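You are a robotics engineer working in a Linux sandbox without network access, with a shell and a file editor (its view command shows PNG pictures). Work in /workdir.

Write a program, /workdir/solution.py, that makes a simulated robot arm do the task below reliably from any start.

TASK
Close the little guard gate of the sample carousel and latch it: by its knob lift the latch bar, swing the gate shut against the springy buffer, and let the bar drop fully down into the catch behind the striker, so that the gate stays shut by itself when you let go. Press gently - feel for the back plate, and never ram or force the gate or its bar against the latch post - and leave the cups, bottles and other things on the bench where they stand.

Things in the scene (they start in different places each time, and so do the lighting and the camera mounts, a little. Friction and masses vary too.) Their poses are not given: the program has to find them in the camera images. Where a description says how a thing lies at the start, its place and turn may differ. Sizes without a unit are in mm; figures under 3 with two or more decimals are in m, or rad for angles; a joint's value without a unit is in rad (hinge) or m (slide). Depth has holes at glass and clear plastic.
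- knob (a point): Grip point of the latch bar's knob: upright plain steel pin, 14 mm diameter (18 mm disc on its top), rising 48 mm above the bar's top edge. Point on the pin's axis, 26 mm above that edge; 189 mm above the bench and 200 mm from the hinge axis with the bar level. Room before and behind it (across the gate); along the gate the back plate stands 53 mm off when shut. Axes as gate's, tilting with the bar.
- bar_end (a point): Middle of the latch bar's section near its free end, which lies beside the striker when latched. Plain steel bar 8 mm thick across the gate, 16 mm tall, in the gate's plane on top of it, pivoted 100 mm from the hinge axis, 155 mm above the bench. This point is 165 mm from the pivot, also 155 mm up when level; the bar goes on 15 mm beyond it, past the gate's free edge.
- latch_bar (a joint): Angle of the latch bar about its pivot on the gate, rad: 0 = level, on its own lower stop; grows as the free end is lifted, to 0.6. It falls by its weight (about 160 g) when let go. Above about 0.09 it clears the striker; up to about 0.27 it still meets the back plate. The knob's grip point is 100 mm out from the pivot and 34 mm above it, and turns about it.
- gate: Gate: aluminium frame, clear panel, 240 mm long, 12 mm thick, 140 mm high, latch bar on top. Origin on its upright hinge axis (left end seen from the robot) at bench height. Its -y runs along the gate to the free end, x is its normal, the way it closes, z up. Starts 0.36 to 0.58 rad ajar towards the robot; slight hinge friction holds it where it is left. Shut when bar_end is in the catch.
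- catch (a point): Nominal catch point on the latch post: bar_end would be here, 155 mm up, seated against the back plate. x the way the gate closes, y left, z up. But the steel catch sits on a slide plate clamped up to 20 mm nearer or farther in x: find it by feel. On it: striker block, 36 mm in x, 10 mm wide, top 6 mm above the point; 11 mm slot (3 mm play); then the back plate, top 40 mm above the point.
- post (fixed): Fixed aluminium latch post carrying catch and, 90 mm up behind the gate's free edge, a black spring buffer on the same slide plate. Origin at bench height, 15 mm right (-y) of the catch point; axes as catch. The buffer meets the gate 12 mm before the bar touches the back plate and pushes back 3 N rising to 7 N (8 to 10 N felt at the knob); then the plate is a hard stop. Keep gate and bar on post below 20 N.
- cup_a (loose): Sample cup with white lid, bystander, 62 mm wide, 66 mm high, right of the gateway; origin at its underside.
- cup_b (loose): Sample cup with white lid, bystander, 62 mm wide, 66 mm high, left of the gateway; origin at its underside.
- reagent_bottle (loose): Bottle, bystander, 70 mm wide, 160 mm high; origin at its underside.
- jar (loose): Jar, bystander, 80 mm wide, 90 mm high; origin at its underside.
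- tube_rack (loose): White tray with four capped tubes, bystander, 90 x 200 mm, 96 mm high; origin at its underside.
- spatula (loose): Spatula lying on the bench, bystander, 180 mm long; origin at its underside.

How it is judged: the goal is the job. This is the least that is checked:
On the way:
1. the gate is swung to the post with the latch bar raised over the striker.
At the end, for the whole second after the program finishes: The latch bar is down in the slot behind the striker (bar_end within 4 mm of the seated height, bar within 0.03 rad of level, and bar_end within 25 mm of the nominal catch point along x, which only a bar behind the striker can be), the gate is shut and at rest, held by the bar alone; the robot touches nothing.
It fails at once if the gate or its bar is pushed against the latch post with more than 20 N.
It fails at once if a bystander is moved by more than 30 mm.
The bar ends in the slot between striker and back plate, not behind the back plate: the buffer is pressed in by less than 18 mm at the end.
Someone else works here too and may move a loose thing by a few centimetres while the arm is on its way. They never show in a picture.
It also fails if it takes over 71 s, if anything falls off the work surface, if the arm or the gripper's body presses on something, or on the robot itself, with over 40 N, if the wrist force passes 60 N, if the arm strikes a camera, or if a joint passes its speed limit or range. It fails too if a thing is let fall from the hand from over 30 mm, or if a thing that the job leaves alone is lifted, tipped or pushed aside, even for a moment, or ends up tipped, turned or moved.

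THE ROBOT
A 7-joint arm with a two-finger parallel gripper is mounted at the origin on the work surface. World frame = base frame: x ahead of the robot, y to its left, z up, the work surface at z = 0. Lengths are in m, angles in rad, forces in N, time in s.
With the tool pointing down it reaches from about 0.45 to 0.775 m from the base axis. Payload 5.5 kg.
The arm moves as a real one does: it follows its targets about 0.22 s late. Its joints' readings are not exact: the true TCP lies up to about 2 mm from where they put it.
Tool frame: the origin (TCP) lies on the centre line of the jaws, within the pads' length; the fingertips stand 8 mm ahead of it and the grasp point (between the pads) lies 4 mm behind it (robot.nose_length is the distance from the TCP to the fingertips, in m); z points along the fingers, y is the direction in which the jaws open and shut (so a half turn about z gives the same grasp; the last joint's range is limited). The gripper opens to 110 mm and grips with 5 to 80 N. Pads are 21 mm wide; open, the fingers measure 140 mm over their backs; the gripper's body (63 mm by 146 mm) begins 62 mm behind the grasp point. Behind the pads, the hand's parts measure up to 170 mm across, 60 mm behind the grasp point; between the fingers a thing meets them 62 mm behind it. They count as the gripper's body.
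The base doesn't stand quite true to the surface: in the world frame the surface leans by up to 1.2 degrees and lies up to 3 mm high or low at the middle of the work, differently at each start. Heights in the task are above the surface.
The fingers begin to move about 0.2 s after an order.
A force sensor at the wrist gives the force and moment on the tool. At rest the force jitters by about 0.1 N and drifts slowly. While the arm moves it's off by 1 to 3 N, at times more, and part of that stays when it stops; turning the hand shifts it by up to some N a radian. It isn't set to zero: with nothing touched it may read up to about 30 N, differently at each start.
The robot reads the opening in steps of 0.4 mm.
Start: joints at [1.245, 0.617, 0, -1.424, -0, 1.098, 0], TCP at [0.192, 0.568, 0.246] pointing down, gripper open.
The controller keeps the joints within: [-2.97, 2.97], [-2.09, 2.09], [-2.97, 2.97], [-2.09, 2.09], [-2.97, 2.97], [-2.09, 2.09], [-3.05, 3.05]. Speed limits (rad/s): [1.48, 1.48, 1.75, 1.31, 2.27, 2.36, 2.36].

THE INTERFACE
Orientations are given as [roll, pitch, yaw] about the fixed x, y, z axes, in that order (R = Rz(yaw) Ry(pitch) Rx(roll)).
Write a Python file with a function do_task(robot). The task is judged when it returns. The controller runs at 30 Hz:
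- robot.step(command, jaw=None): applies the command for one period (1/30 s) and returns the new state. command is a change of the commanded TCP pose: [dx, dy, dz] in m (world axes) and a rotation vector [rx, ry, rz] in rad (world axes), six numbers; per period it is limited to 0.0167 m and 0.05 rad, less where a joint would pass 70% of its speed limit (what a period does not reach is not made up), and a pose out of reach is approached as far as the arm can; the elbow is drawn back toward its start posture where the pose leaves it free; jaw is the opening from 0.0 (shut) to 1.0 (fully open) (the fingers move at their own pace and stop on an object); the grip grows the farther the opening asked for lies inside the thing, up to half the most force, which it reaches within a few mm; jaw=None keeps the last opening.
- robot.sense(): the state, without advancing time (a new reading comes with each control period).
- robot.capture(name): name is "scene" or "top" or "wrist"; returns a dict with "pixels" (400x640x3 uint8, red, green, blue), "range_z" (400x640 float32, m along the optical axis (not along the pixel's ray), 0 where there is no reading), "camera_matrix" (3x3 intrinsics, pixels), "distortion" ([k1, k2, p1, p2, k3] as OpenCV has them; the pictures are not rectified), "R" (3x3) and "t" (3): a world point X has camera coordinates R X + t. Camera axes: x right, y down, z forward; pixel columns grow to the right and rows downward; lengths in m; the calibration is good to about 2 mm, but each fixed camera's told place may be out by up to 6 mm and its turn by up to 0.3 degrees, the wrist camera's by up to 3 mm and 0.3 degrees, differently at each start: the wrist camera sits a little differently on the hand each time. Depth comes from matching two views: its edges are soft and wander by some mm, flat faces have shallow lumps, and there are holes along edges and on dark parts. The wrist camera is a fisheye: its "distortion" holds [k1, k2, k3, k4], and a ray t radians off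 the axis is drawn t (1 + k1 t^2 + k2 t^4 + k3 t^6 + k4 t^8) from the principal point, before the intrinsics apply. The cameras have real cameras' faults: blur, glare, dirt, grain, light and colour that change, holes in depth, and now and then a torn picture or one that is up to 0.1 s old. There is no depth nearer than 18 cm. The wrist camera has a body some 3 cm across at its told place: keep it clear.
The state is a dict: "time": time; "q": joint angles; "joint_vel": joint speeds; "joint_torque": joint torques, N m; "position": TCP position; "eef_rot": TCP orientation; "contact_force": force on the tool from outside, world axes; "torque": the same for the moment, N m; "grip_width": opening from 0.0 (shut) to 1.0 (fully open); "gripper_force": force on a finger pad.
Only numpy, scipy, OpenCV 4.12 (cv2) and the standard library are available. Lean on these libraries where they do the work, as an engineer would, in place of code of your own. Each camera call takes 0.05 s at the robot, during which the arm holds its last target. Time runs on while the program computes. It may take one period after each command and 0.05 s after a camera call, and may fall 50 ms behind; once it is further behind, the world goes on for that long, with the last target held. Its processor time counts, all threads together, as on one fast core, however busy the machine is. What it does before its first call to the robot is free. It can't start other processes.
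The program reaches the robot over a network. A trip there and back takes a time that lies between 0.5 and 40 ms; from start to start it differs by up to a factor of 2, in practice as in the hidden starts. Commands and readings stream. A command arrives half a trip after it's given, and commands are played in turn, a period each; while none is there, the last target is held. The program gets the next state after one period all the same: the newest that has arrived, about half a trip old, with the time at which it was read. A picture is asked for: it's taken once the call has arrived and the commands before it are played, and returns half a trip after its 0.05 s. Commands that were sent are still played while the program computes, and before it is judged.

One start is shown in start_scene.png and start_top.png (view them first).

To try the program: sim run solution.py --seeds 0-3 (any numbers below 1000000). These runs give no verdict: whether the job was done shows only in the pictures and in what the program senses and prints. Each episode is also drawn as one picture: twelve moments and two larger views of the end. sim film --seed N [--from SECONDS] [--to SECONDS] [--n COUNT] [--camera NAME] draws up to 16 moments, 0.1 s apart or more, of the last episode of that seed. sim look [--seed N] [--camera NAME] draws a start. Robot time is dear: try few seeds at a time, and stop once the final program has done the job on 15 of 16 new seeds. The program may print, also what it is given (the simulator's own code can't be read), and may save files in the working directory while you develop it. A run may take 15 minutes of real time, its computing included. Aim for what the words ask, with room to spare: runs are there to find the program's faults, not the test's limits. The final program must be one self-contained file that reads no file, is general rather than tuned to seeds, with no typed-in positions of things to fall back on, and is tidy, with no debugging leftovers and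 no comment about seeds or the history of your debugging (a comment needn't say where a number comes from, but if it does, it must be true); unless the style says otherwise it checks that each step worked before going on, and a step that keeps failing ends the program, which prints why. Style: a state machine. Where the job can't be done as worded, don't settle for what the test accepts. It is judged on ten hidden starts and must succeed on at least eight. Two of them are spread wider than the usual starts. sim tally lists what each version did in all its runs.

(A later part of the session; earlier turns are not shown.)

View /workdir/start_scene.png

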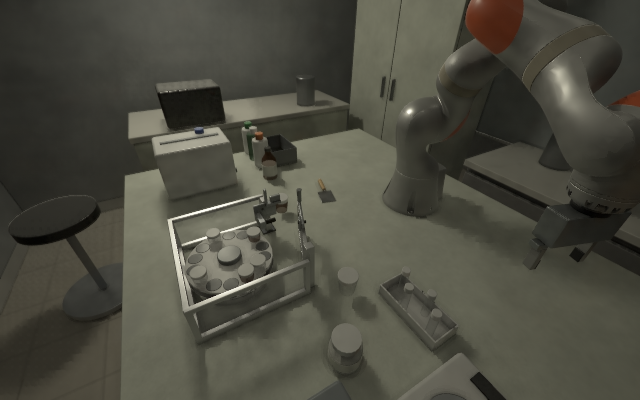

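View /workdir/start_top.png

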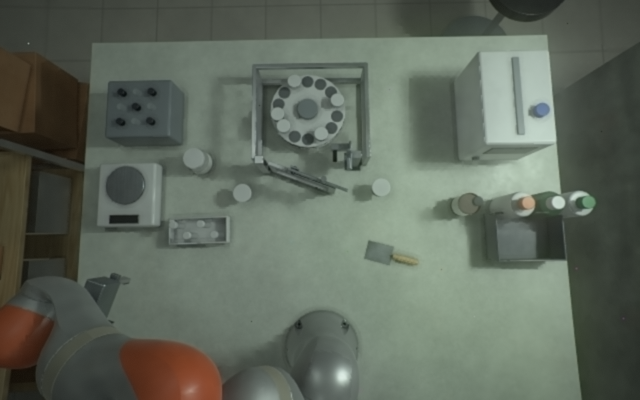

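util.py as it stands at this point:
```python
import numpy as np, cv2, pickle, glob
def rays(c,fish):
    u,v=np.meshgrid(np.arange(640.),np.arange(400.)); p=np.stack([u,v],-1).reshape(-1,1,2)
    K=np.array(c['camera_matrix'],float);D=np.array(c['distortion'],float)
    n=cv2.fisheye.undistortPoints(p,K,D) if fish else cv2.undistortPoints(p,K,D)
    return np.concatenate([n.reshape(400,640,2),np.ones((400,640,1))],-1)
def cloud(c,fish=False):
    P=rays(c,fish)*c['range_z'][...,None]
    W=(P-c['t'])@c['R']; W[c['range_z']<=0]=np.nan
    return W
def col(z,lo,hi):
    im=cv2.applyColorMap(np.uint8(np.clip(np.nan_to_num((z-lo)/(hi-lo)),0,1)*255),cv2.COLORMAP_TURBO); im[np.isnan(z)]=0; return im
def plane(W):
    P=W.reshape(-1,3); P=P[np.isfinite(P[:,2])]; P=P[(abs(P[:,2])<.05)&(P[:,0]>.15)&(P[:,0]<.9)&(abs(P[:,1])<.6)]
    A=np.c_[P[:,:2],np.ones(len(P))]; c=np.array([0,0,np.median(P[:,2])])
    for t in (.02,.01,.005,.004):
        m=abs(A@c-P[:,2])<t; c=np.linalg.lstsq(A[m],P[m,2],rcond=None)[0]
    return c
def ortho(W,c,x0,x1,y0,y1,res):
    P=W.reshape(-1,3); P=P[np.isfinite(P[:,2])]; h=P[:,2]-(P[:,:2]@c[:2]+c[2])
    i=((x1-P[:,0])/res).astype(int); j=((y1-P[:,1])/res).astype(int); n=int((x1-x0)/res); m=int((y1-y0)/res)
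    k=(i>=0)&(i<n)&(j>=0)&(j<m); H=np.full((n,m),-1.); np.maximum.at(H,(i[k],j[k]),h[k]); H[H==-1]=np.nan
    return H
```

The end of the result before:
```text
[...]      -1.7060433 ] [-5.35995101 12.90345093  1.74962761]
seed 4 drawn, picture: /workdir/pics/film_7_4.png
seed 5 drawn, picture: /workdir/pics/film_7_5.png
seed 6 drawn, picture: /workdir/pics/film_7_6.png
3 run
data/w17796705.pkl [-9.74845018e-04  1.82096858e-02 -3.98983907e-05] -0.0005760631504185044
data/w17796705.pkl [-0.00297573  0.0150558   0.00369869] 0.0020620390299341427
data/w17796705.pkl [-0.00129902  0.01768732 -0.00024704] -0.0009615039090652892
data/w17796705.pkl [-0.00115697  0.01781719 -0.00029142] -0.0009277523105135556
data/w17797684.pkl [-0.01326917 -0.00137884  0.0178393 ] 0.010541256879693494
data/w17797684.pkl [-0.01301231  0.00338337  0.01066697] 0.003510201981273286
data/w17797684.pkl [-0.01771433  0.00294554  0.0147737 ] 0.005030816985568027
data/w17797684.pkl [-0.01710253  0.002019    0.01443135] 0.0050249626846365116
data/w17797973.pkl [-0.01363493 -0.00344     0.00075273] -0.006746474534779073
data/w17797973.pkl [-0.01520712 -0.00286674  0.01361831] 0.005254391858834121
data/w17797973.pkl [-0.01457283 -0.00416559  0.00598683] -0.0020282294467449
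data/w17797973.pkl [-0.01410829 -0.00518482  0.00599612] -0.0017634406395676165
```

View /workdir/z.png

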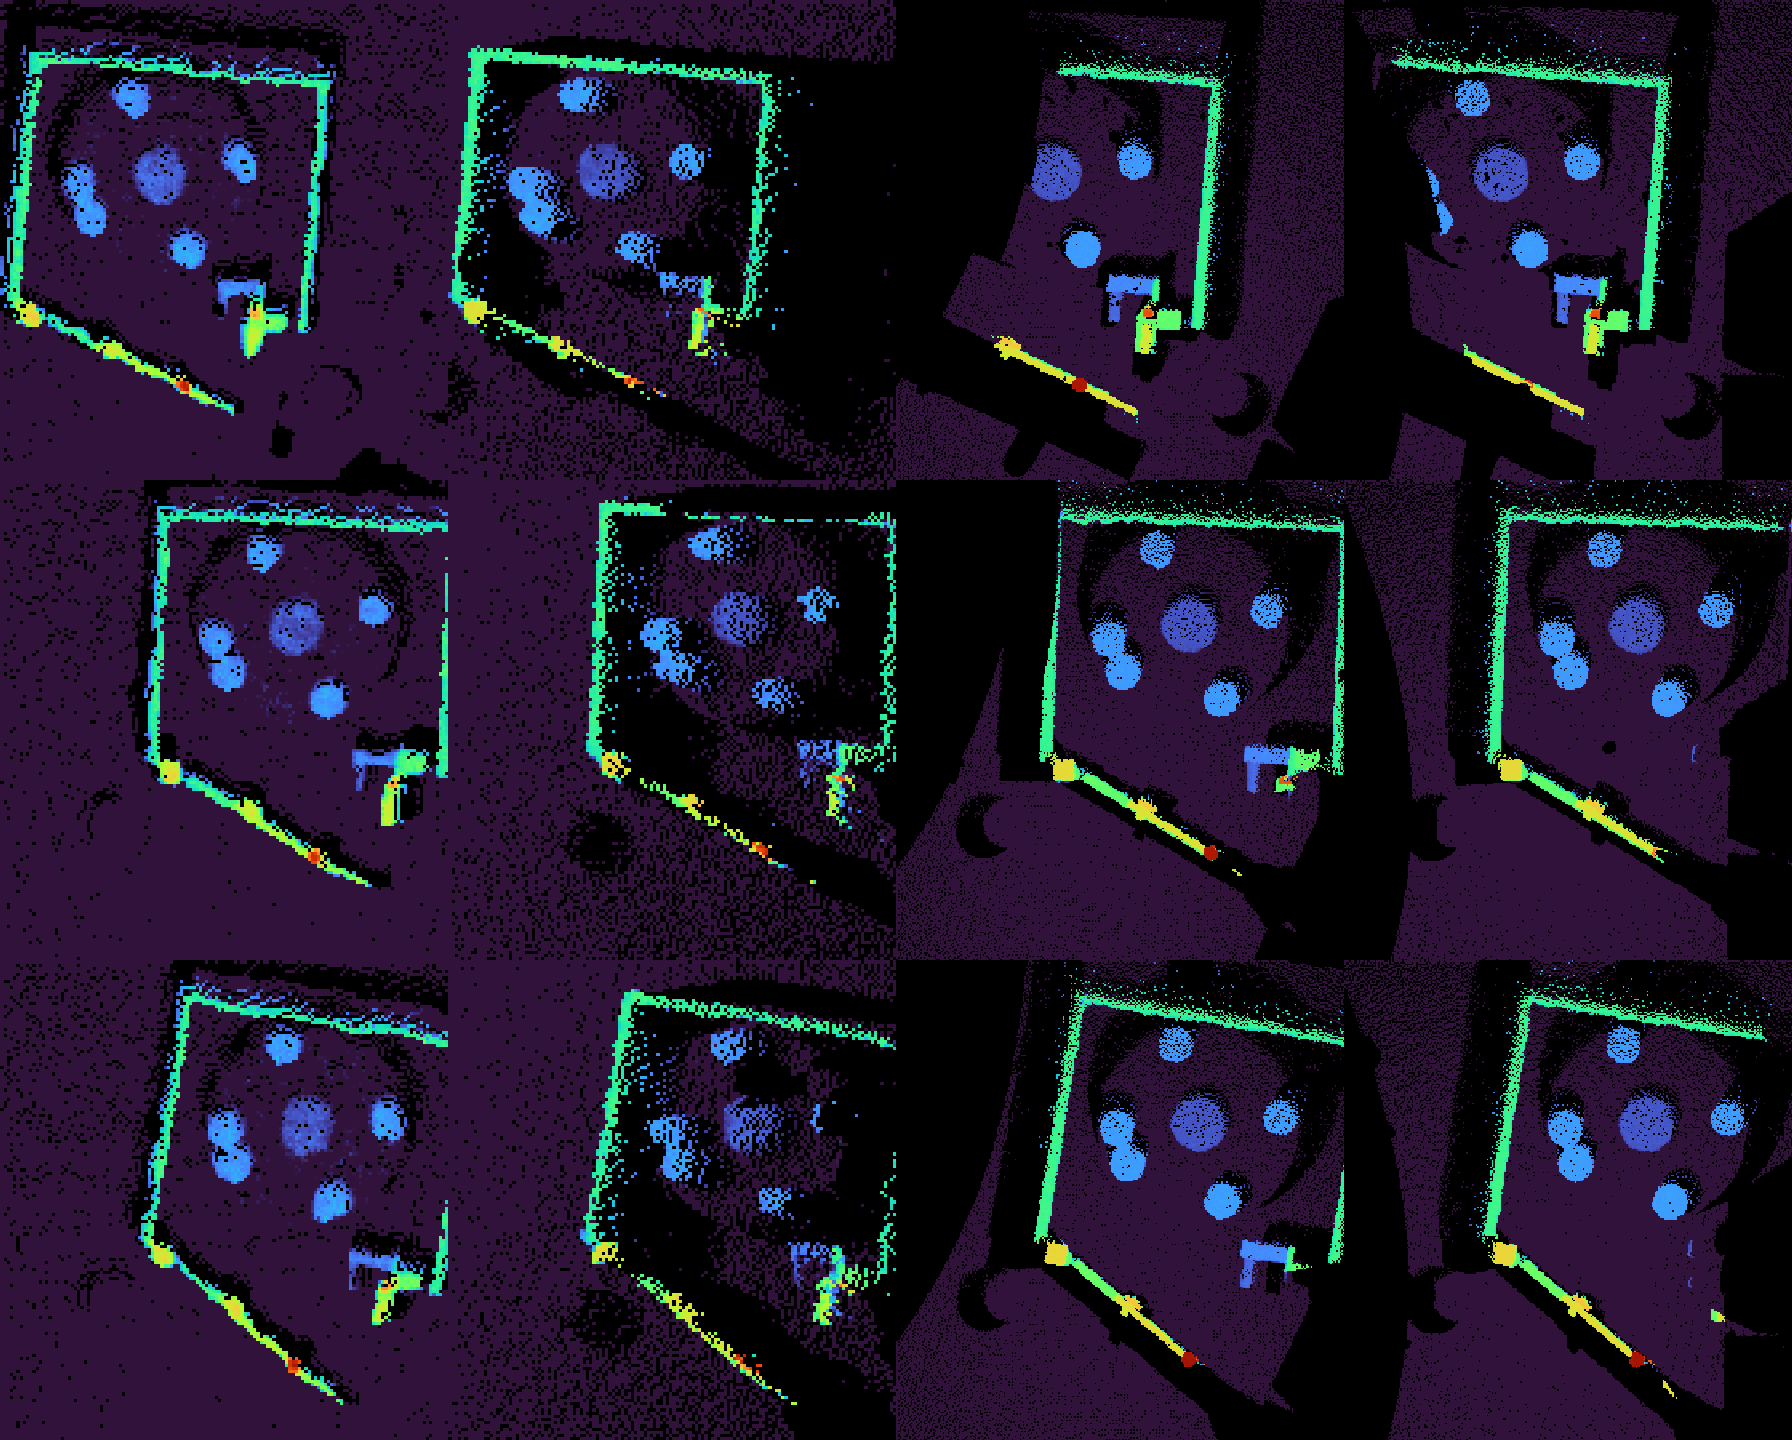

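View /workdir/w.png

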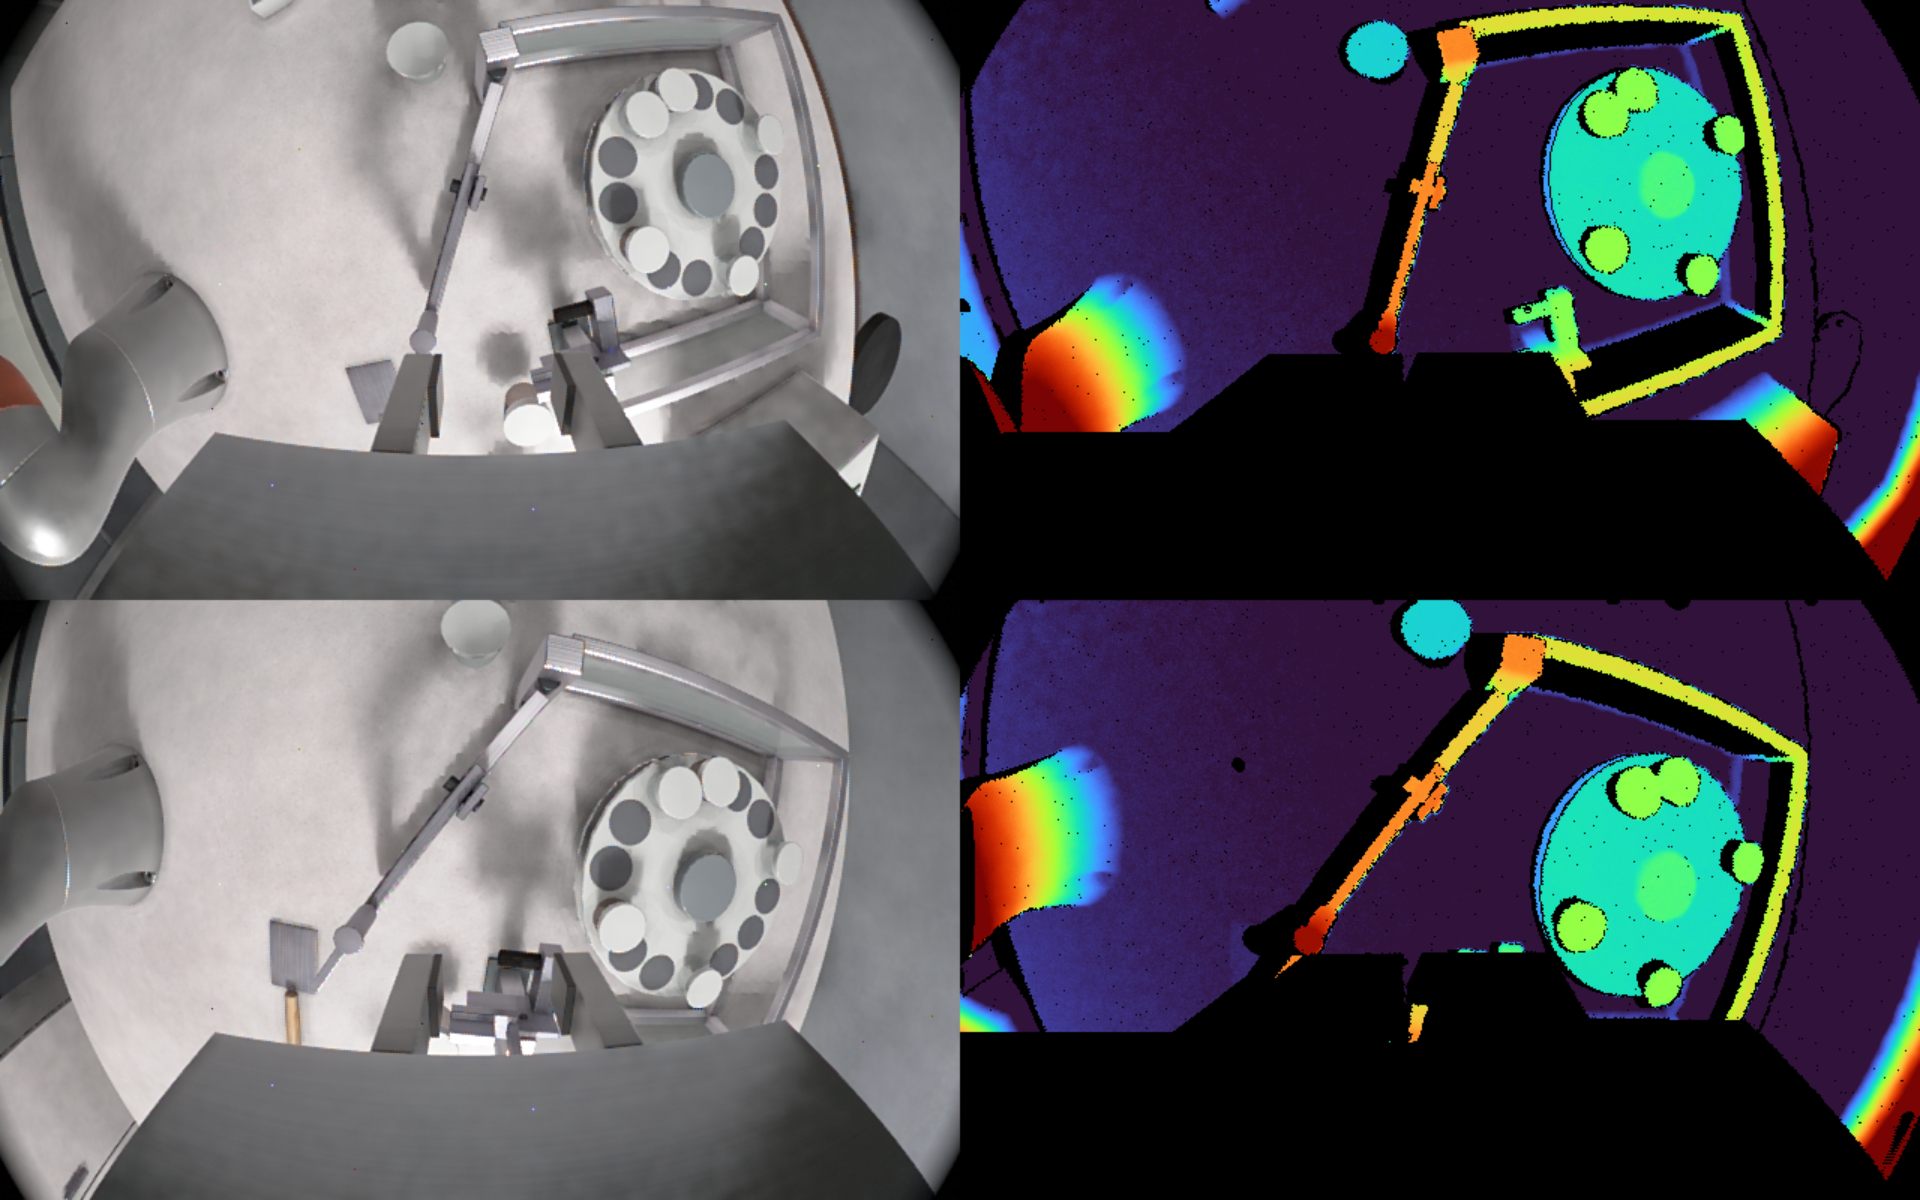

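```bash
cd /workdir; cat > m.py <<'E'
from util import *
from scipy.spatial.transform import Rotation as Ro
ims=[]
for f in sorted(glob.glob('data/w*.pkl')):
    d=pickle.load(open(f,'rb'))
    W=np.concatenate([cloud(c,1).reshape(-1,3) for c in d['w1']]); p=plane(W); W=W[np.isfinite(W[:,2])]
    n=np.r_[-p[:2],1]; n/=np.linalg.norm(n); R=Ro.align_vectors([n],[[0,0,1]])[0].as_matrix(); P=(W-[0,0,p[2]])@R
    k=P[(P[:,2]>.203)&(P[:,2]<.22)&(P[:,0]>.35)&(P[:,0]<.6)&(abs(P[:,1])<.25)]; K=np.median(k,0); k=k[np.linalg.norm(k-K,axis=1)<.015];K=k.mean(0); print('knob',K,len(k),np.ptp(k,axis=0))
    r=np.linalg.norm(P[:,:2]-K[:2],axis=1); b=P[(r<.085)&(r>.015)&(abs(P[:,2]-.163)<.005)&(P[:,1]>K[1])]
    vx,vy,x0,y0=cv2.fitLine(b[:,:2].astype('f4'),cv2.DIST_HUBER,0,.001,.001).ravel(); u=np.array([vx,vy])*-np.sign(vy)
    H=K[:2]-.2*u; print('yaw',np.arctan2(u[0],-u[1]),H,np.median(b[:,2]))
    rail=P[(abs(P[:,2]-.135)<.008)&(P[:,0]>H[0]+.25)&(P[:,1]<H[1]-.03)&(P[:,1]>H[1]-.28)]
    vx,vy,x0,y0=cv2.fitLine(rail[:,:2].astype('f4'),cv2.DIST_L1,0,.001,.001).ravel(); a=np.arctan(-vx/vy); print('cage',a,np.median(rail[:,2]))
    Q=(P-np.r_[H,0])@Ro.from_euler('z',a).as_matrix()
    im=col(ortho(Q,np.zeros(3),-.17,.35,-.37,.07,.001),.08,.22); im=cv2.dilate(im,np.ones((2,2)));im=cv2.resize(im,None,fx=1.5,fy=1.5,interpolation=0)
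    for v in np.arange(-.35,.36,.05):
        i=int((.35-v)*1500); j=int((.07-v)*1500); c=(255,255,255) if abs(v)<1e-6 else (90,90,90)
        cv2.line(im,(0,i),(2000,i),c); cv2.line(im,(j,0),(j,2000),c)
    ims.append(im)
    for nm,lo,hi in (('hingepost',(-.03,.005,.158),(.03,.06,.18)),('plate',(-.04,-.29,.188),(.06,-.24,.2)),('striker',(-.08,-.29,.157),(.0,-.24,.165)),('left',(.05,0,.13),(.25,.1,.145)),('right',(.05,-.4,.13),(.25,-.3,.145)),('back',(.25,-.28,.13),(.4,-.02,.145))):
        q=Q[((Q>lo)&(Q<hi)).all(1)]
        if len(q): print(nm,len(q),np.round(np.percentile(q,[3,50,97],axis=0).T*1e3,1).tolist())
cv2.imwrite('z.png',np.hstack(ims))
E
python3 m.py
```

View /workdir/z.png

```text
knob [0.46946764 0.05451179 0.21057698] 782 [0.01725385 0.01763654 0.01038043]
yaw -0.45897478 [0.55807349 0.23381322] 0.16246660153838288
cage -0.0960985 0.13262003126412564
plate 259 [[22.5, 25.6, 29.9], [-268.9, -263.6, -258.6], [188.5, 193.9, 195.7]]
striker 519 [[-23.3, -11.6, -0.8], [-268.9, -264.2, -259.8], [157.8, 160.6, 162.2]]
right 3366 [[54.1, 132.4, 241.4], [-331.7, -325.0, -319.4], [130.6, 133.4, 135.0]]
back 1538 [[314.8, 320.3, 329.5], [-274.7, -204.1, -130.5], [130.3, 133.1, 135.1]]
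knob [ 0.48076726 -0.111641    0.2100151 ] 647 [0.01650498 0.01705254 0.00965914]
yaw -0.5519779 [0.58564173 0.05865682] 0.16210408165326828
cage -0.041401584 0.1322419067872687
hingepost 1157 [[-12.4, -1.3, 11.2], [5.6, 14.4, 24.4], [160.4, 164.4, 166.0]]
plate 182 [[-7.8, -4.7, -0.1], [-271.9, -263.0, -258.0], [188.7, 193.0, 195.1]]
striker 81 [[-7.8, -5.8, -1.2], [-268.5, -259.5, -257.6], [157.3, 161.2, 164.8]]
left 2140 [[53.0, 103.5, 214.0], [28.8, 33.6, 41.3], [130.5, 133.3, 135.1]]
right 1680 [[54.1, 131.6, 241.8], [-335.1, -327.3, -323.0], [130.3, 133.0, 134.7]]
back 1922 [[312.7, 317.7, 326.8], [-269.9, -136.4, -26.2], [130.3, 132.8, 134.9]]
knob [ 0.44838248 -0.08623413  0.21136767] 685 [0.01741465 0.01934509 0.01083413]
yaw -0.7072476 [0.57833129 0.06579651] 0.16355554157785385
cage -0.15716407 0.13306124337385217
hingepost 1185 [[-11.8, -0.4, 11.9], [5.7, 15.5, 25.8], [161.3, 165.4, 167.2]]
left 3240 [[53.8, 129.9, 241.0], [29.9, 35.4, 42.8], [130.7, 134.1, 136.0]]
right 2043 [[54.5, 138.2, 241.2], [-336.8, -328.4, -324.3], [130.3, 133.8, 135.6]]
back 2291 [[315.9, 320.9, 330.5], [-270.7, -141.4, -28.4], [130.4, 133.6, 135.6]]
```

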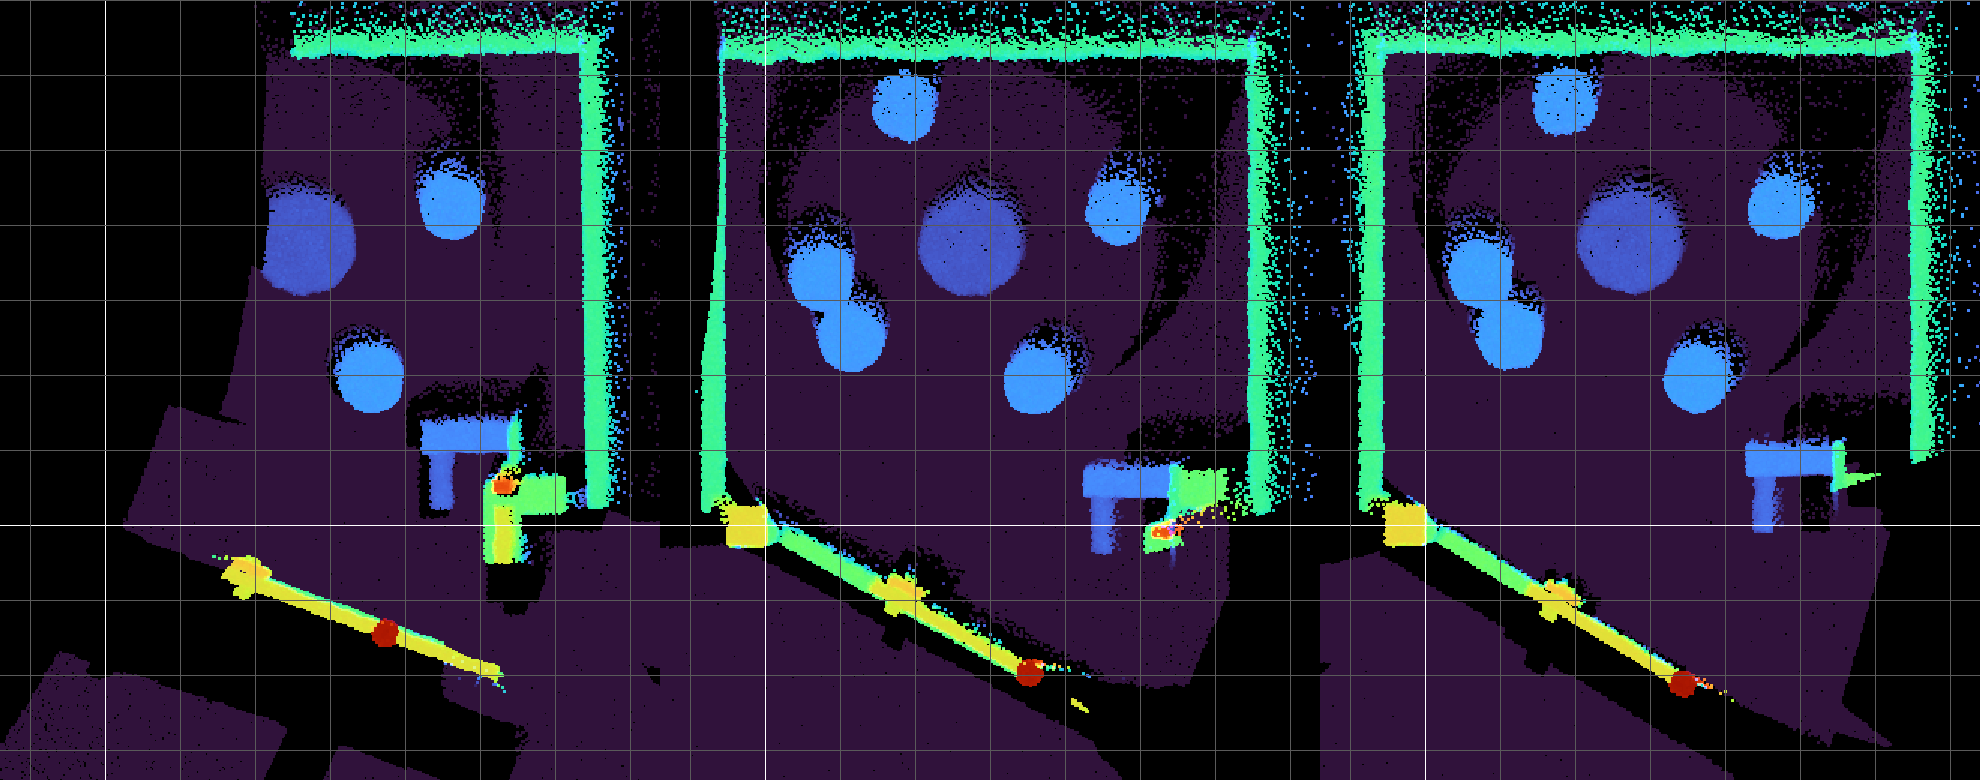

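```bash
cd /workdir; cat > solution.py <<'E'
"""Close the carousel's guard gate and latch it.

A state machine: find the guard from above, measure the gate with the wrist camera, grip the
knob, lift the bar, swing the gate, feel for the buffer and the back plate, lower the bar into
the slot, ease the gate back on to the striker, let go, and look whether it stays latched.
Lengths are in m, angles in rad, forces in N.
"""
from collections import Counter, deque
from dataclasses import dataclass

import cv2
import numpy as np
from scipy.spatial.transform import Rotation

DT = 1 / 30
TIME_LIMIT = 68.0
MAX_FAILURES = 3            # of any one state

# Gate and latch: distances from the hinge axis, heights above the bench.
PIVOT_R, KNOB_R, CATCH_R = 0.100, 0.200, 0.265
BAR_Z, BAR_TOP_Z, GRIP_Z, KNOB_TOP_Z, PLATE_TOP_Z = 0.155, 0.163, 0.189, 0.211, 0.195
CATCH_SLIDE = 0.020         # the catch lies up to this far from its nominal place
BUFFER_TRAVEL = 0.012       # of the bar's end, from the buffer's first touch to the back plate
PLATE_SETBACK = 0.008       # from the seated bar's middle to the middle of the back plate
BAR_RAISED = 0.18           # midway between clearing the striker and missing the back plate

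# Top rails of the guard, in its own frame (origin on the hinge, x the way the gate closes).
RAIL_Z = 0.134
RAIL_CORNERS = np.array([[0.010, 0.034], [0.320, 0.034], [0.320, -0.326], [0.010, -0.326]])

# Hand.
JAW_SPAN = 0.110
JAW_CLEAR = 0.050 / JAW_SPAN
TCP_LEAD = 0.004            # the TCP lies this far ahead of the grasp point
HAND_ON_GATE = Rotation.from_matrix([[0, -1, 0], [-1, 0, 0], [0, 0, -1]])   # jaws across the gate
LOOK_Z = 0.37
HOVER = 0.06


class StepFailed(Exception):
    """A state did not achieve its aim; `resume` names the state to go on with (None: give up)."""

    def __init__(self, why, resume=None):
        super().__init__(why)
        self.resume = resume


def turn_z(angle):
    return Rotation.from_rotvec([0, 0, angle])


def ease(duration):
    """Minimum-jerk progress from 0 to 1, one value per control period."""
    u = np.linspace(0, 1, max(int(duration / DT), 2) + 1)[1:]
    return u ** 3 * (10 - 15 * u + 6 * u ** 2)


# --------------------------------------------------------------------------- perception

@dataclass
class Bench:
    """The bench's own frame: the world frame, leaned and raised to lie on the surface."""
    lean: Rotation
    origin: np.ndarray

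    def to_world(self, points):
        return self.lean.apply(points) + self.origin

    def from_world(self, points):
        return (points - self.origin) @ self.lean.as_matrix()


@dataclass
class Gate:
    """Where the gate is. Yaws are about the bench's normal and grow as the gate closes."""
    bench: Bench
    hinge: np.ndarray       # x, y in the bench frame
    yaw: float              # as last seen
    shut_yaw: float         # with the bar at the back plate

    def axes(self, yaw):
        return self.bench.lean * turn_z(yaw)

    def point(self, yaw, local):
        """World position of a point given in the gate's frame."""
        return self.bench.to_world(np.r_[self.hinge, 0] + turn_z(yaw).apply(local))

    def local(self, points, yaw):
        """Bench-frame points in the gate's frame."""
        return (points - np.r_[self.hinge, 0]) @ turn_z(yaw).as_matrix()

    def grip_pose(self, yaw, bar, trim=0.0):
        """TCP pose that holds the knob, shifted by `trim` along the line from pivot to knob."""
        lever = np.array([0, PIVOT_R - KNOB_R, GRIP_Z - BAR_Z])
        lever *= 1 + trim / np.linalg.norm(lever)
        tilt = Rotation.from_rotvec([-bar, 0, 0])
        tcp = [0, -PIVOT_R, BAR_Z] + tilt.apply(lever - [0, 0, TCP_LEAD])
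        return self.point(yaw, tcp), self.axes(yaw) * tilt * HAND_ON_GATE

    def knob_directions(self, yaw, bar):
        """Rows: the way the gate closes, the way the knob lifts, and from pivot to knob."""
        slope = bar + np.arctan2(GRIP_Z - BAR_Z, KNOB_R - PIVOT_R)
        c, s = np.cos(slope), np.sin(slope)
        return self.axes(yaw).apply([[1, 0, 0], [0, s, c], [0, -c, s]])


class Cameras:
    """Turns depth pictures into world points."""

    def __init__(self, robot):
        self.robot = robot
        self.rays = {}

    def points(self, name, frames=2):
        return np.concatenate([self._unproject(name, self.robot.capture(name)) for _ in range(frames)])

    def _unproject(self, name, shot):
        depth = shot["range_z"].ravel()
        if name not in self.rays:
            rows, cols = np.indices(shot["range_z"].shape, dtype=float)
            pixels = np.stack([cols, rows], -1).reshape(-1, 1, 2)
            undistort = cv2.fisheye.undistortPoints if name == "wrist" else cv2.undistortPoints
            flat = undistort(pixels, np.array(shot["camera_matrix"], float), np.array(shot["distortion"], float))
            self.rays[name] = np.c_[flat.reshape(-1, 2), np.ones(depth.size)]
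        rays = self.rays[name]
        seen = (depth > 0) & (np.abs(rays[:, :2]).max(axis=1) < 2.5)
        return (rays[seen] * depth[seen, None] - shot["t"]) @ np.asarray(shot["R"])


def inside(points, low, high):
    return points[np.all((points > low) & (points < high), axis=1)]


def fit_bench(points):
    """Plane of the bench, by least squares on an ever thinner slab of the points in reach."""
    low = inside(points[::11], [0.15, -0.6, -0.05], [0.9, 0.6, 0.05])
    if len(low) < 500:
        return None
    design = np.c_[low[:, :2], np.ones(len(low))]
    plane = np.array([0, 0, np.median(low[:, 2])])
    for slab in (0.02, 0.01, 0.005, 0.004):
        near = np.abs(design @ plane - low[:, 2]) < slab
        plane = np.linalg.lstsq(design[near], low[near, 2], rcond=None)[0]
    lean = Rotation.align_vectors([[-plane[0], -plane[1], 1]], [[0, 0, 1]])[0]
    return Bench(lean, np.array([0, 0, plane[2]]))


def find_guard(points):
    """Rough gate pose from a fixed camera: match the guard's three rails, then sweep for the gate."""
    bench = fit_bench(points)
    if bench is None:
        return None
    points = bench.from_world(points)
    cell, corner, shape = 0.005, np.array([0.0, -0.85]), (250, 340)

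    def occupancy(low_z, high_z):
        xy = inside(points, [*corner, low_z], [*(corner + cell * np.array(shape)), high_z])[:, :2]
        grid = np.zeros(shape, np.float32)
        grid[tuple(((xy - corner) / cell).astype(int).T)] = 1
        return cv2.dilate(grid, np.ones((3, 3), np.uint8))

    rails = occupancy(RAIL_Z - 0.018, RAIL_Z + 0.015)
    best_score, hinge, shut_yaw = 0.0, None, None
    for yaw in np.arange(-0.7, 0.7, 0.02):
        outline = turn_z(yaw).apply(np.c_[RAIL_CORNERS, np.zeros(4)])[:, :2]
        start = outline.min(axis=0) - 6 * cell
        cells = np.round((outline - start) / cell).astype(np.int32)
        core, band = np.zeros((2, *(cells.max(axis=0) + 7)), np.float32)
        cv2.polylines(core, [cells[:, ::-1].copy()], False, 1, 2)
        cv2.polylines(band, [cells[:, ::-1].copy()], False, 1, 10)
        flanks = band - cv2.dilate(core, np.ones((3, 3), np.uint8))
        match = cv2.matchTemplate(rails, core / core.sum() - flanks / flanks.sum(), cv2.TM_CCORR)
        _, score, _, (col, row) = cv2.minMaxLoc(match)
        if score > best_score:
            best_score, shut_yaw = score, yaw
            hinge = corner + cell * (np.array([row, col]) + 0.5) - start
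    if best_score < 0.45:
        return None

    leaf = cv2.blur(occupancy(RAIL_Z, KNOB_TOP_Z + 0.01), (3, 3))
    yaws = shut_yaw - np.arange(0.2, 0.9, 0.01)
    radii = np.linspace(0.04, 0.24, 40)
    xy = hinge + radii[:, None, None] * np.c_[np.sin(yaws), -np.cos(yaws)]
    index = np.clip(((xy - corner) / cell).astype(int), 0, np.array(shape) - 1)
    cover = leaf[index[..., 0], index[..., 1]].mean(axis=0)
    if cover.max() < 0.4:
        return None
    return Gate(bench, hinge, float(yaws[cover.argmax()]), float(shut_yaw))


def find_knob(points, gate, yaw):
    """Middle of the disc on the knob, in the bench frame, sought around where `yaw` puts it."""
    top = inside(gate.local(points, yaw), [-0.04, -KNOB_R - 0.035, KNOB_TOP_Z - 0.006],
                 [0.04, -KNOB_R + 0.035, KNOB_TOP_Z + 0.012])
    if len(top) < 40:
        return None
    top = top[np.linalg.norm(top - np.median(top, axis=0), axis=1) < 0.013]
    if len(top) < 40:
        return None
    return turn_z(yaw).apply(np.r_[top[:, :2].mean(axis=0), np.median(top[:, 2])]) + np.r_[gate.hinge, 0]


def measure_gate(points, rough):
    """Gate pose from the wrist camera: the knob, and the line of the gate's and bar's top faces."""
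    bench = fit_bench(points)
    if bench is None:
        return None
    points = bench.from_world(points)
    points = points[points[:, 2] > RAIL_Z]
    knob = find_knob(points, rough, rough.yaw)
    if knob is None:
        return None

    gate = Gate(bench, rough.hinge, rough.yaw, rough.shut_yaw)
    for half_width in (0.025, 0.010, 0.008):
        gate.hinge = knob[:2] - turn_z(gate.yaw).apply([0, -KNOB_R, 0])[:2]
        local = gate.local(points, gate.yaw)
        frame = inside(local, [-half_width, -0.070, 0.140], [half_width, -0.020, 0.152])
        bar = inside(local, [-half_width, -0.275, BAR_TOP_Z - 0.004], [half_width, -0.125, BAR_TOP_Z + 0.005])
        if len(bar) < 100:
            return None
        line = np.concatenate([frame, bar])[:, :2].astype(np.float32)
        dx, dy = cv2.fitLine(line, cv2.DIST_L2, 0, 1e-4, 1e-4).ravel()[:2]
        gate.yaw -= float(np.arctan(dx / dy))
    gate.hinge = knob[:2] - turn_z(gate.yaw).apply([0, -KNOB_R, 0])[:2]
    if np.linalg.norm(gate.hinge - rough.hinge) > 0.03:
        return None
    bench.origin[2] += knob[2] - KNOB_TOP_Z
    return gate


def find_plate_yaw(points, gate):
    """Gate yaw at which the bar should meet the back plate, from the plate's top; None if unseen."""
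    local = gate.local(gate.bench.from_world(points), gate.shut_yaw)
    top = inside(local, [-0.035, -CATCH_R - 0.02, PLATE_TOP_Z - 0.008], [0.05, -CATCH_R + 0.015, PLATE_TOP_Z + 0.006])
    if len(top) < 15:
        return None
    return gate.shut_yaw + float(np.arcsin((np.median(top[:, 0]) - PLATE_SETBACK) / CATCH_R))


# --------------------------------------------------------------------------- motion

class Arm:
    """Keeps the commanded TCP pose and a zeroed, lightly smoothed wrist force."""

    def __init__(self, robot):
        self.robot = robot
        self.state = robot.sense()
        self.position, self.rotation = self.measured_pose()
        self.readings = deque([self.state["contact_force"]], maxlen=10)
        self.bias = np.array(self.state["contact_force"])

    def measured_pose(self):
        return np.array(self.state["position"]), Rotation.from_euler("xyz", self.state["eef_rot"])

    def force(self, samples=2):
        return np.mean(list(self.readings)[-samples:], axis=0) - self.bias

    def zero_force(self):
        self.bias = np.mean(list(self.readings)[-6:], axis=0)

    def opening(self):
        return self.state["grip_width"] * JAW_SPAN

    def step(self, position, rotation, jaw=None):
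        command = np.r_[position - self.position, (rotation * self.rotation.inv()).as_rotvec()]
        self.state = self.robot.step(command, jaw)
        self.position, self.rotation = position, rotation
        self.readings.append(self.state["contact_force"])

    def hold(self, duration, jaw=None):
        for _ in range(round(duration / DT)):
            self.step(self.position, self.rotation, jaw)

    def move(self, position, rotation, speed, jaw=None, max_force=np.inf):
        """Straight move at a mean `speed`; stops and returns False if it meets `max_force`."""
        start, start_rotation = self.position, self.rotation
        shift, turn = position - start, (rotation * start_rotation.inv()).as_rotvec()
        for u in ease(max(np.linalg.norm(shift) / speed, np.linalg.norm(turn) / 0.6, 0.5)):
            self.step(start + u * shift, Rotation.from_rotvec(u * turn) * start_rotation, jaw)
            if np.linalg.norm(self.force()) > max_force:
                return False
        return True

    def travel(self, position, rotation, speed, jaw=None):
        """Free move that ends at rest; makes up what the controller dropped. True on arrival."""
        for _ in range(2):
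            self.move(position, rotation, speed, jaw)
            self.hold(0.5)
            reached, turned = self.measured_pose()
            if np.linalg.norm(reached - position) < 0.002 and (turned * rotation.inv()).magnitude() < 0.02:
                return True
            self.position, self.rotation = reached, turned
        return False


# --------------------------------------------------------------------------- state machine

class LatchJob:
    """Each state is a method that returns the next state's name or raises StepFailed."""

    def __init__(self, robot):
        self.arm = Arm(robot)
        self.cameras = Cameras(robot)
        self.failures = Counter()
        self.rough = None           # the gate as the fixed cameras saw it
        self.gate = None            # the gate as the wrist camera saw it
        self.feel_from = None       # gate yaw up to which the way is known to be free
        self.plate_yaw = None       # gate yaw at which the back plate was felt
        self.yaw = self.bar = self.trim = 0.0       # commanded while the knob is held

    def run(self):
        state = "locate"
        while state != "done":
            if self.arm.state["time"] > TIME_LIMIT:
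                print(f"Gave up before '{state}': out of time.")
                return
            try:
                state = getattr(self, state)()
            except StepFailed as failure:
                self.failures[state] += 1
                print(f"'{state}' failed: {failure}.")
                if failure.resume is None or self.failures[state] >= MAX_FAILURES:
                    print(f"Gave up in '{state}'.")
                    return
                state = failure.resume
        print("The gate is shut and latched.")

    # ---- helpers

    def go_to_lookout(self, gate, yaw):
        """Put the wrist camera over the gate, with the hinge, knob and catch in view."""
        shift = 0.015 * (self.failures["measure"] + self.failures["verify"])
        position = gate.point(yaw, [shift, -KNOB_R - 0.02, LOOK_Z])
        return self.arm.travel(position, gate.axes(yaw) * HAND_ON_GATE, 0.2, jaw=1.0)

    def knob_force(self, samples=2):
        """Force with which the hand closes the gate, lifts the knob, and pulls it from its pivot."""
        return -self.gate.knob_directions(self.yaw, self.bar) @ self.arm.force(samples)

    def guide(self, yaw, bar):
        """One period with the knob in hand, yielding in the one direction the knob cannot go."""
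        strain = self.knob_force()[2]
        excess = strain - np.clip(strain, -2.0, 2.0)
        self.trim -= np.clip(0.0002 * excess, -0.004, 0.004) * DT
        self.yaw, self.bar = yaw, bar
        self.arm.step(*self.gate.grip_pose(yaw, bar, self.trim))

    def sweep(self, yaw, bar, duration, blocked=lambda force: False):
        """Guide the knob smoothly to (yaw, bar); returns False as soon as `blocked` says so."""
        yaw0, bar0 = self.yaw, self.bar
        for u in ease(duration):
            self.guide(yaw0 + u * (yaw - yaw0), bar0 + u * (bar - bar0))
            if blocked(self.knob_force()):
                return False
        return True

    def rest(self, duration):
        self.sweep(self.yaw, self.bar, duration)

    # ---- states

    def locate(self):
        camera = "scene" if self.failures["locate"] == 1 else "top"
        self.rough = find_guard(self.cameras.points(camera))
        if self.rough is None:
            raise StepFailed(f"the {camera} camera shows no guard with an open gate", "locate")
        return "rise"

    def rise(self):
        arm = self.arm
        arm.move(np.r_[arm.position[:2], LOOK_Z], arm.rotation, 0.12)
        return "measure"

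    def measure(self):
        rough = self.rough
        if not self.go_to_lookout(rough, (rough.yaw + rough.shut_yaw) / 2 - 0.1):
            raise StepFailed("the arm did not reach the lookout", "measure")
        points = self.cameras.points("wrist", 3)
        self.gate = measure_gate(points, rough)
        if self.gate is None:
            raise StepFailed("the wrist camera does not show the knob and the bar", "measure")
        seen = find_plate_yaw(points, self.gate)
        nearest = rough.shut_yaw - (CATCH_SLIDE + 0.005) / CATCH_R if seen is None else seen
        self.feel_from = nearest - (BUFFER_TRAVEL + 0.010) / CATCH_R
        print('DBG', rough.hinge, rough.yaw, rough.shut_yaw, self.gate.hinge, self.gate.yaw, seen, self.gate.bench.origin)
        return "grip"

    def grip(self):
        arm = self.arm
        self.yaw, self.bar, self.trim = self.gate.yaw, 0.0, 0.0
        position, rotation = self.gate.grip_pose(self.yaw, 0.0)
        if not arm.travel(position + [0, 0, HOVER], rotation, 0.1, jaw=JAW_CLEAR):
            raise StepFailed("the arm did not get above the knob", "rise")
        arm.zero_force()
        if not arm.move(position, rotation, 0.04, max_force=6.0):
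            raise StepFailed("the fingers met something on the way down", "rise")
        arm.hold(0.5)
        arm.zero_force()
        for jaw in np.linspace(JAW_CLEAR, 0.0, 36):
            arm.hold(DT, jaw)
        self.rest(0.6)
        print('DBG grip', arm.opening(), arm.state['gripper_force'], self.knob_force())
        return "lift"

    def lift(self):
        self.sweep(self.yaw, BAR_RAISED, 1.5)
        self.rest(0.4)
        return "swing"

    def swing(self):
        self.sweep(self.feel_from, self.bar, 3.5, lambda force: force[0] > 8)
        self.rest(0.6)
        return "feel"

    def feel(self):
        base = self.knob_force(8)[0]
        for _ in range(600):
            push = self.knob_force()[0] - base
            if push > 13:
                break
            self.guide(self.yaw + (0.003 if push < 6 else 0.001) / KNOB_R * DT, self.bar)
        self.rest(0.6)
        self.sweep(self.yaw - 0.001 / KNOB_R, self.bar, 0.6)
        self.rest(0.4)
        self.sweep(self.yaw, 0.0, 3, lambda force: force[1] < -8)
        self.rest(0.6)
        for _ in range(150):
            if self.knob_force()[0] - base < 1:
                break
            self.guide(self.yaw - 0.001 / KNOB_R * DT, self.bar)
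        self.rest(0.5)
        self.arm.hold(1.0, JAW_CLEAR)
        self.arm.move(self.arm.position + [0, 0, HOVER], self.arm.rotation, 0.06)
        self.go_to_lookout(self.gate, self.yaw)
        self.cameras.points('wrist')
        return "done"


def do_task(robot):
    LatchJob(robot).run()
E
cat > t.py <<'E'
from util import *
import solution as S, time
class Fake:
    def capture(s,n): return s.c
for f in sorted(glob.glob('data/[sw]*.pkl')):
    d=pickle.load(open(f,'rb')); r=Fake(); C=S.Cameras(r)
    for n in ('scene','top'):
        r.c=d[n]; t=time.time(); g=S.find_guard(C.points(n,1)); print(f,n,g and (g.hinge.round(4),round(g.yaw,3),round(g.shut_yaw,3)),round(time.time()-t,2))
    if 'w1' in d:
        r.c=d['w1'][0]; t=time.time();P=C.points('wrist'); G=S.measure_gate(P,g); print('   ',G and (G.hinge,G.yaw,S.find_plate_yaw(P,G)),time.time()-t)
E
python3 t.py
cat > wrap.txt <<'E'

import pickle as _p, time as _t
_do=do_task
def do_task(robot):
    L=[];C=[];J=[None]
    class W:
        nose_length=robot.nose_length
        def sense(s): return robot.sense()
        def step(s,c,jaw=None):
            r=robot.step(c,jaw); j=J[0]
            L.append((r,j.yaw,j.bar,j.trim,j.arm.position,j.arm.bias,j.cur)); return r
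        def capture(s,n):
            c=robot.capture(n); C.append((n,c)); return c
    j=LatchJob(W()); J[0]=j; j.cur=''
    def wrap(n,f):
        def g():
            j.cur=n; T.append('%s@%.1f'%(n,j.arm.state['time'])); return f()
        return g
    T=[]
    for n in 'locate rise measure grip lift swing feel find_buffer find_plate back_off lower ease_back release verify abandon'.split():
        if hasattr(j,n): setattr(j,n,wrap(n,getattr(j,n)))
    try: j.run()
    finally:
        print(' '.join(T)); g=j.gate; fn='data/r%d.pkl'%(_t.time()*1000%1e9); print(fn)
        _p.dump(dict(L=L,C=C,g=g and (g.bench.lean.as_rotvec(),g.bench.origin,g.hinge,g.yaw,g.shut_yaw)),open(fn,'wb'))
E
cat > plot.py <<'E'
import sys; from util import *
import solution as S
from scipy.spatial.transform import Rotation as Ro
def load(f):
    d=pickle.load(open(f,'rb')); g=d['g']; G=S.Gate(S.Bench(Ro.from_rotvec(g[0]),g[1]),*g[2:]); rows=[];st=[]
    for r,yaw,bar,trim,p,b,cur in d['L']:
        if cur in('rise','measure','locate','verify'): continue
        F=-G.knob_directions(yaw,bar)@(r['contact_force']-b); q=G.local(G.bench.from_world(r['position'][None]),0)[0]
        rows.append([r['time'],*F,yaw*200,np.arctan2(q[0],-q[1])*200,bar,trim*1e3,r['grip_width']*110,r['gripper_force']]); st.append(cur)
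    return np.array(rows),st,d
def panel(x,ys,lo,hi,step,title,w=1100,h=380):
    im=np.full((h,w,3),255,'u1'); x0,x1=x.min(),x.max(); X=lambda v:(v-x0)/(x1-x0)*(w-40)+30; Y=lambda v:h-15-(v-lo)/(hi-lo)*(h-25)
    for v in np.arange(lo,hi+1e-9,step): cv2.line(im,(30,int(Y(v))),(w,int(Y(v))),(220,)*3); cv2.putText(im,'%g'%v,(0,int(Y(v))+4),0,.4,(0,0,0))
    for v in np.arange(np.ceil(x0),x1,1): cv2.line(im,(int(X(v)),0),(int(X(v)),h),(230,)*3); cv2.putText(im,'%g'%v,(int(X(v))-6,h-2),0,.35,(0,0,0))
    for y,c in zip(ys,[(0,0,255),(0,160,0),(255,0,0),(0,0,0),(200,0,200),(0,160,220)]): cv2.polylines(im,[np.c_[X(x),Y(y)].astype('i4')],False,c,1,cv2.LINE_AA)
    cv2.putText(im,title,(40,14),0,.45,(0,0,0)); return im
if __name__=='__main__':
    out=[]
    for f in sys.argv[1:]:
        A,st,d=load(f); m=(A[:,4]>A[:,4].max()-16)&(A[:,9]>5)
        out.append(np.hstack([panel(A[:,0],[A[:,1],A[:,2],A[:,3],A[:,6]*50,A[:,7]],-10,20,2,f+' close(r) lift(g) strain(b) bar*50(k) trim(m)'),panel(A[m,5],[A[m,1]],-4,20,2,'push vs measured mm',700)]))
    cv2.imwrite('z.png',np.vstack(out))
E
```

```text
data/s17705367.pkl scene (array([0.6375, 0.0306]), -0.73, -0.2) 0.24
data/s17705367.pkl top (array([0.6246, 0.0253]), -0.76, -0.16) 0.2
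data/s17705571.pkl scene (array([0.606 , 0.1055]), -0.68, -0.18) 0.2
data/s17705571.pkl top (array([0.6175, 0.1056]), -0.71, -0.2) 0.2
data/s17705908.pkl scene (array([0.6289, 0.1628]), -0.5, 0.04) 0.19
data/s17705908.pkl top (array([0.6289, 0.1578]), -0.51, 0.04) 0.22
data/s17706006.pkl scene (array([0.7125, 0.0906]), -0.63, -0.2) 0.2
data/s17706006.pkl top (array([0.721 , 0.0805]), -0.65, -0.18) 0.2
data/w17796705.pkl scene (array([0.5586, 0.233 ]), -0.43, -0.08) 0.19
data/w17796705.pkl top (array([0.5601, 0.2338]), -0.49, -0.1) 0.2
    (array([0.55724727, 0.23410342]), -0.4547675007556056, -0.02531100969711629) 0.14121532440185547
data/w17797684.pkl scene (array([0.5921, 0.0671]), -0.55, -0.06) 0.19
data/w17797684.pkl top (array([0.5855, 0.056 ]), -0.57, -0.04) 0.2
    (array([0.58612374, 0.05814351]), -0.5553089602009458, -0.09265012161383077) 0.13828825950622559
data/w17797973.pkl scene (array([0.586 , 0.0705]), -0.74, -0.18) 0.18
data/w17797973.pkl top (array([0.5796, 0.0603]), -0.76, -0.16) 0.21
    (array([0.57804924, 0.06594545]), -0.7060419863451717, None) 0.13612103462219238
```

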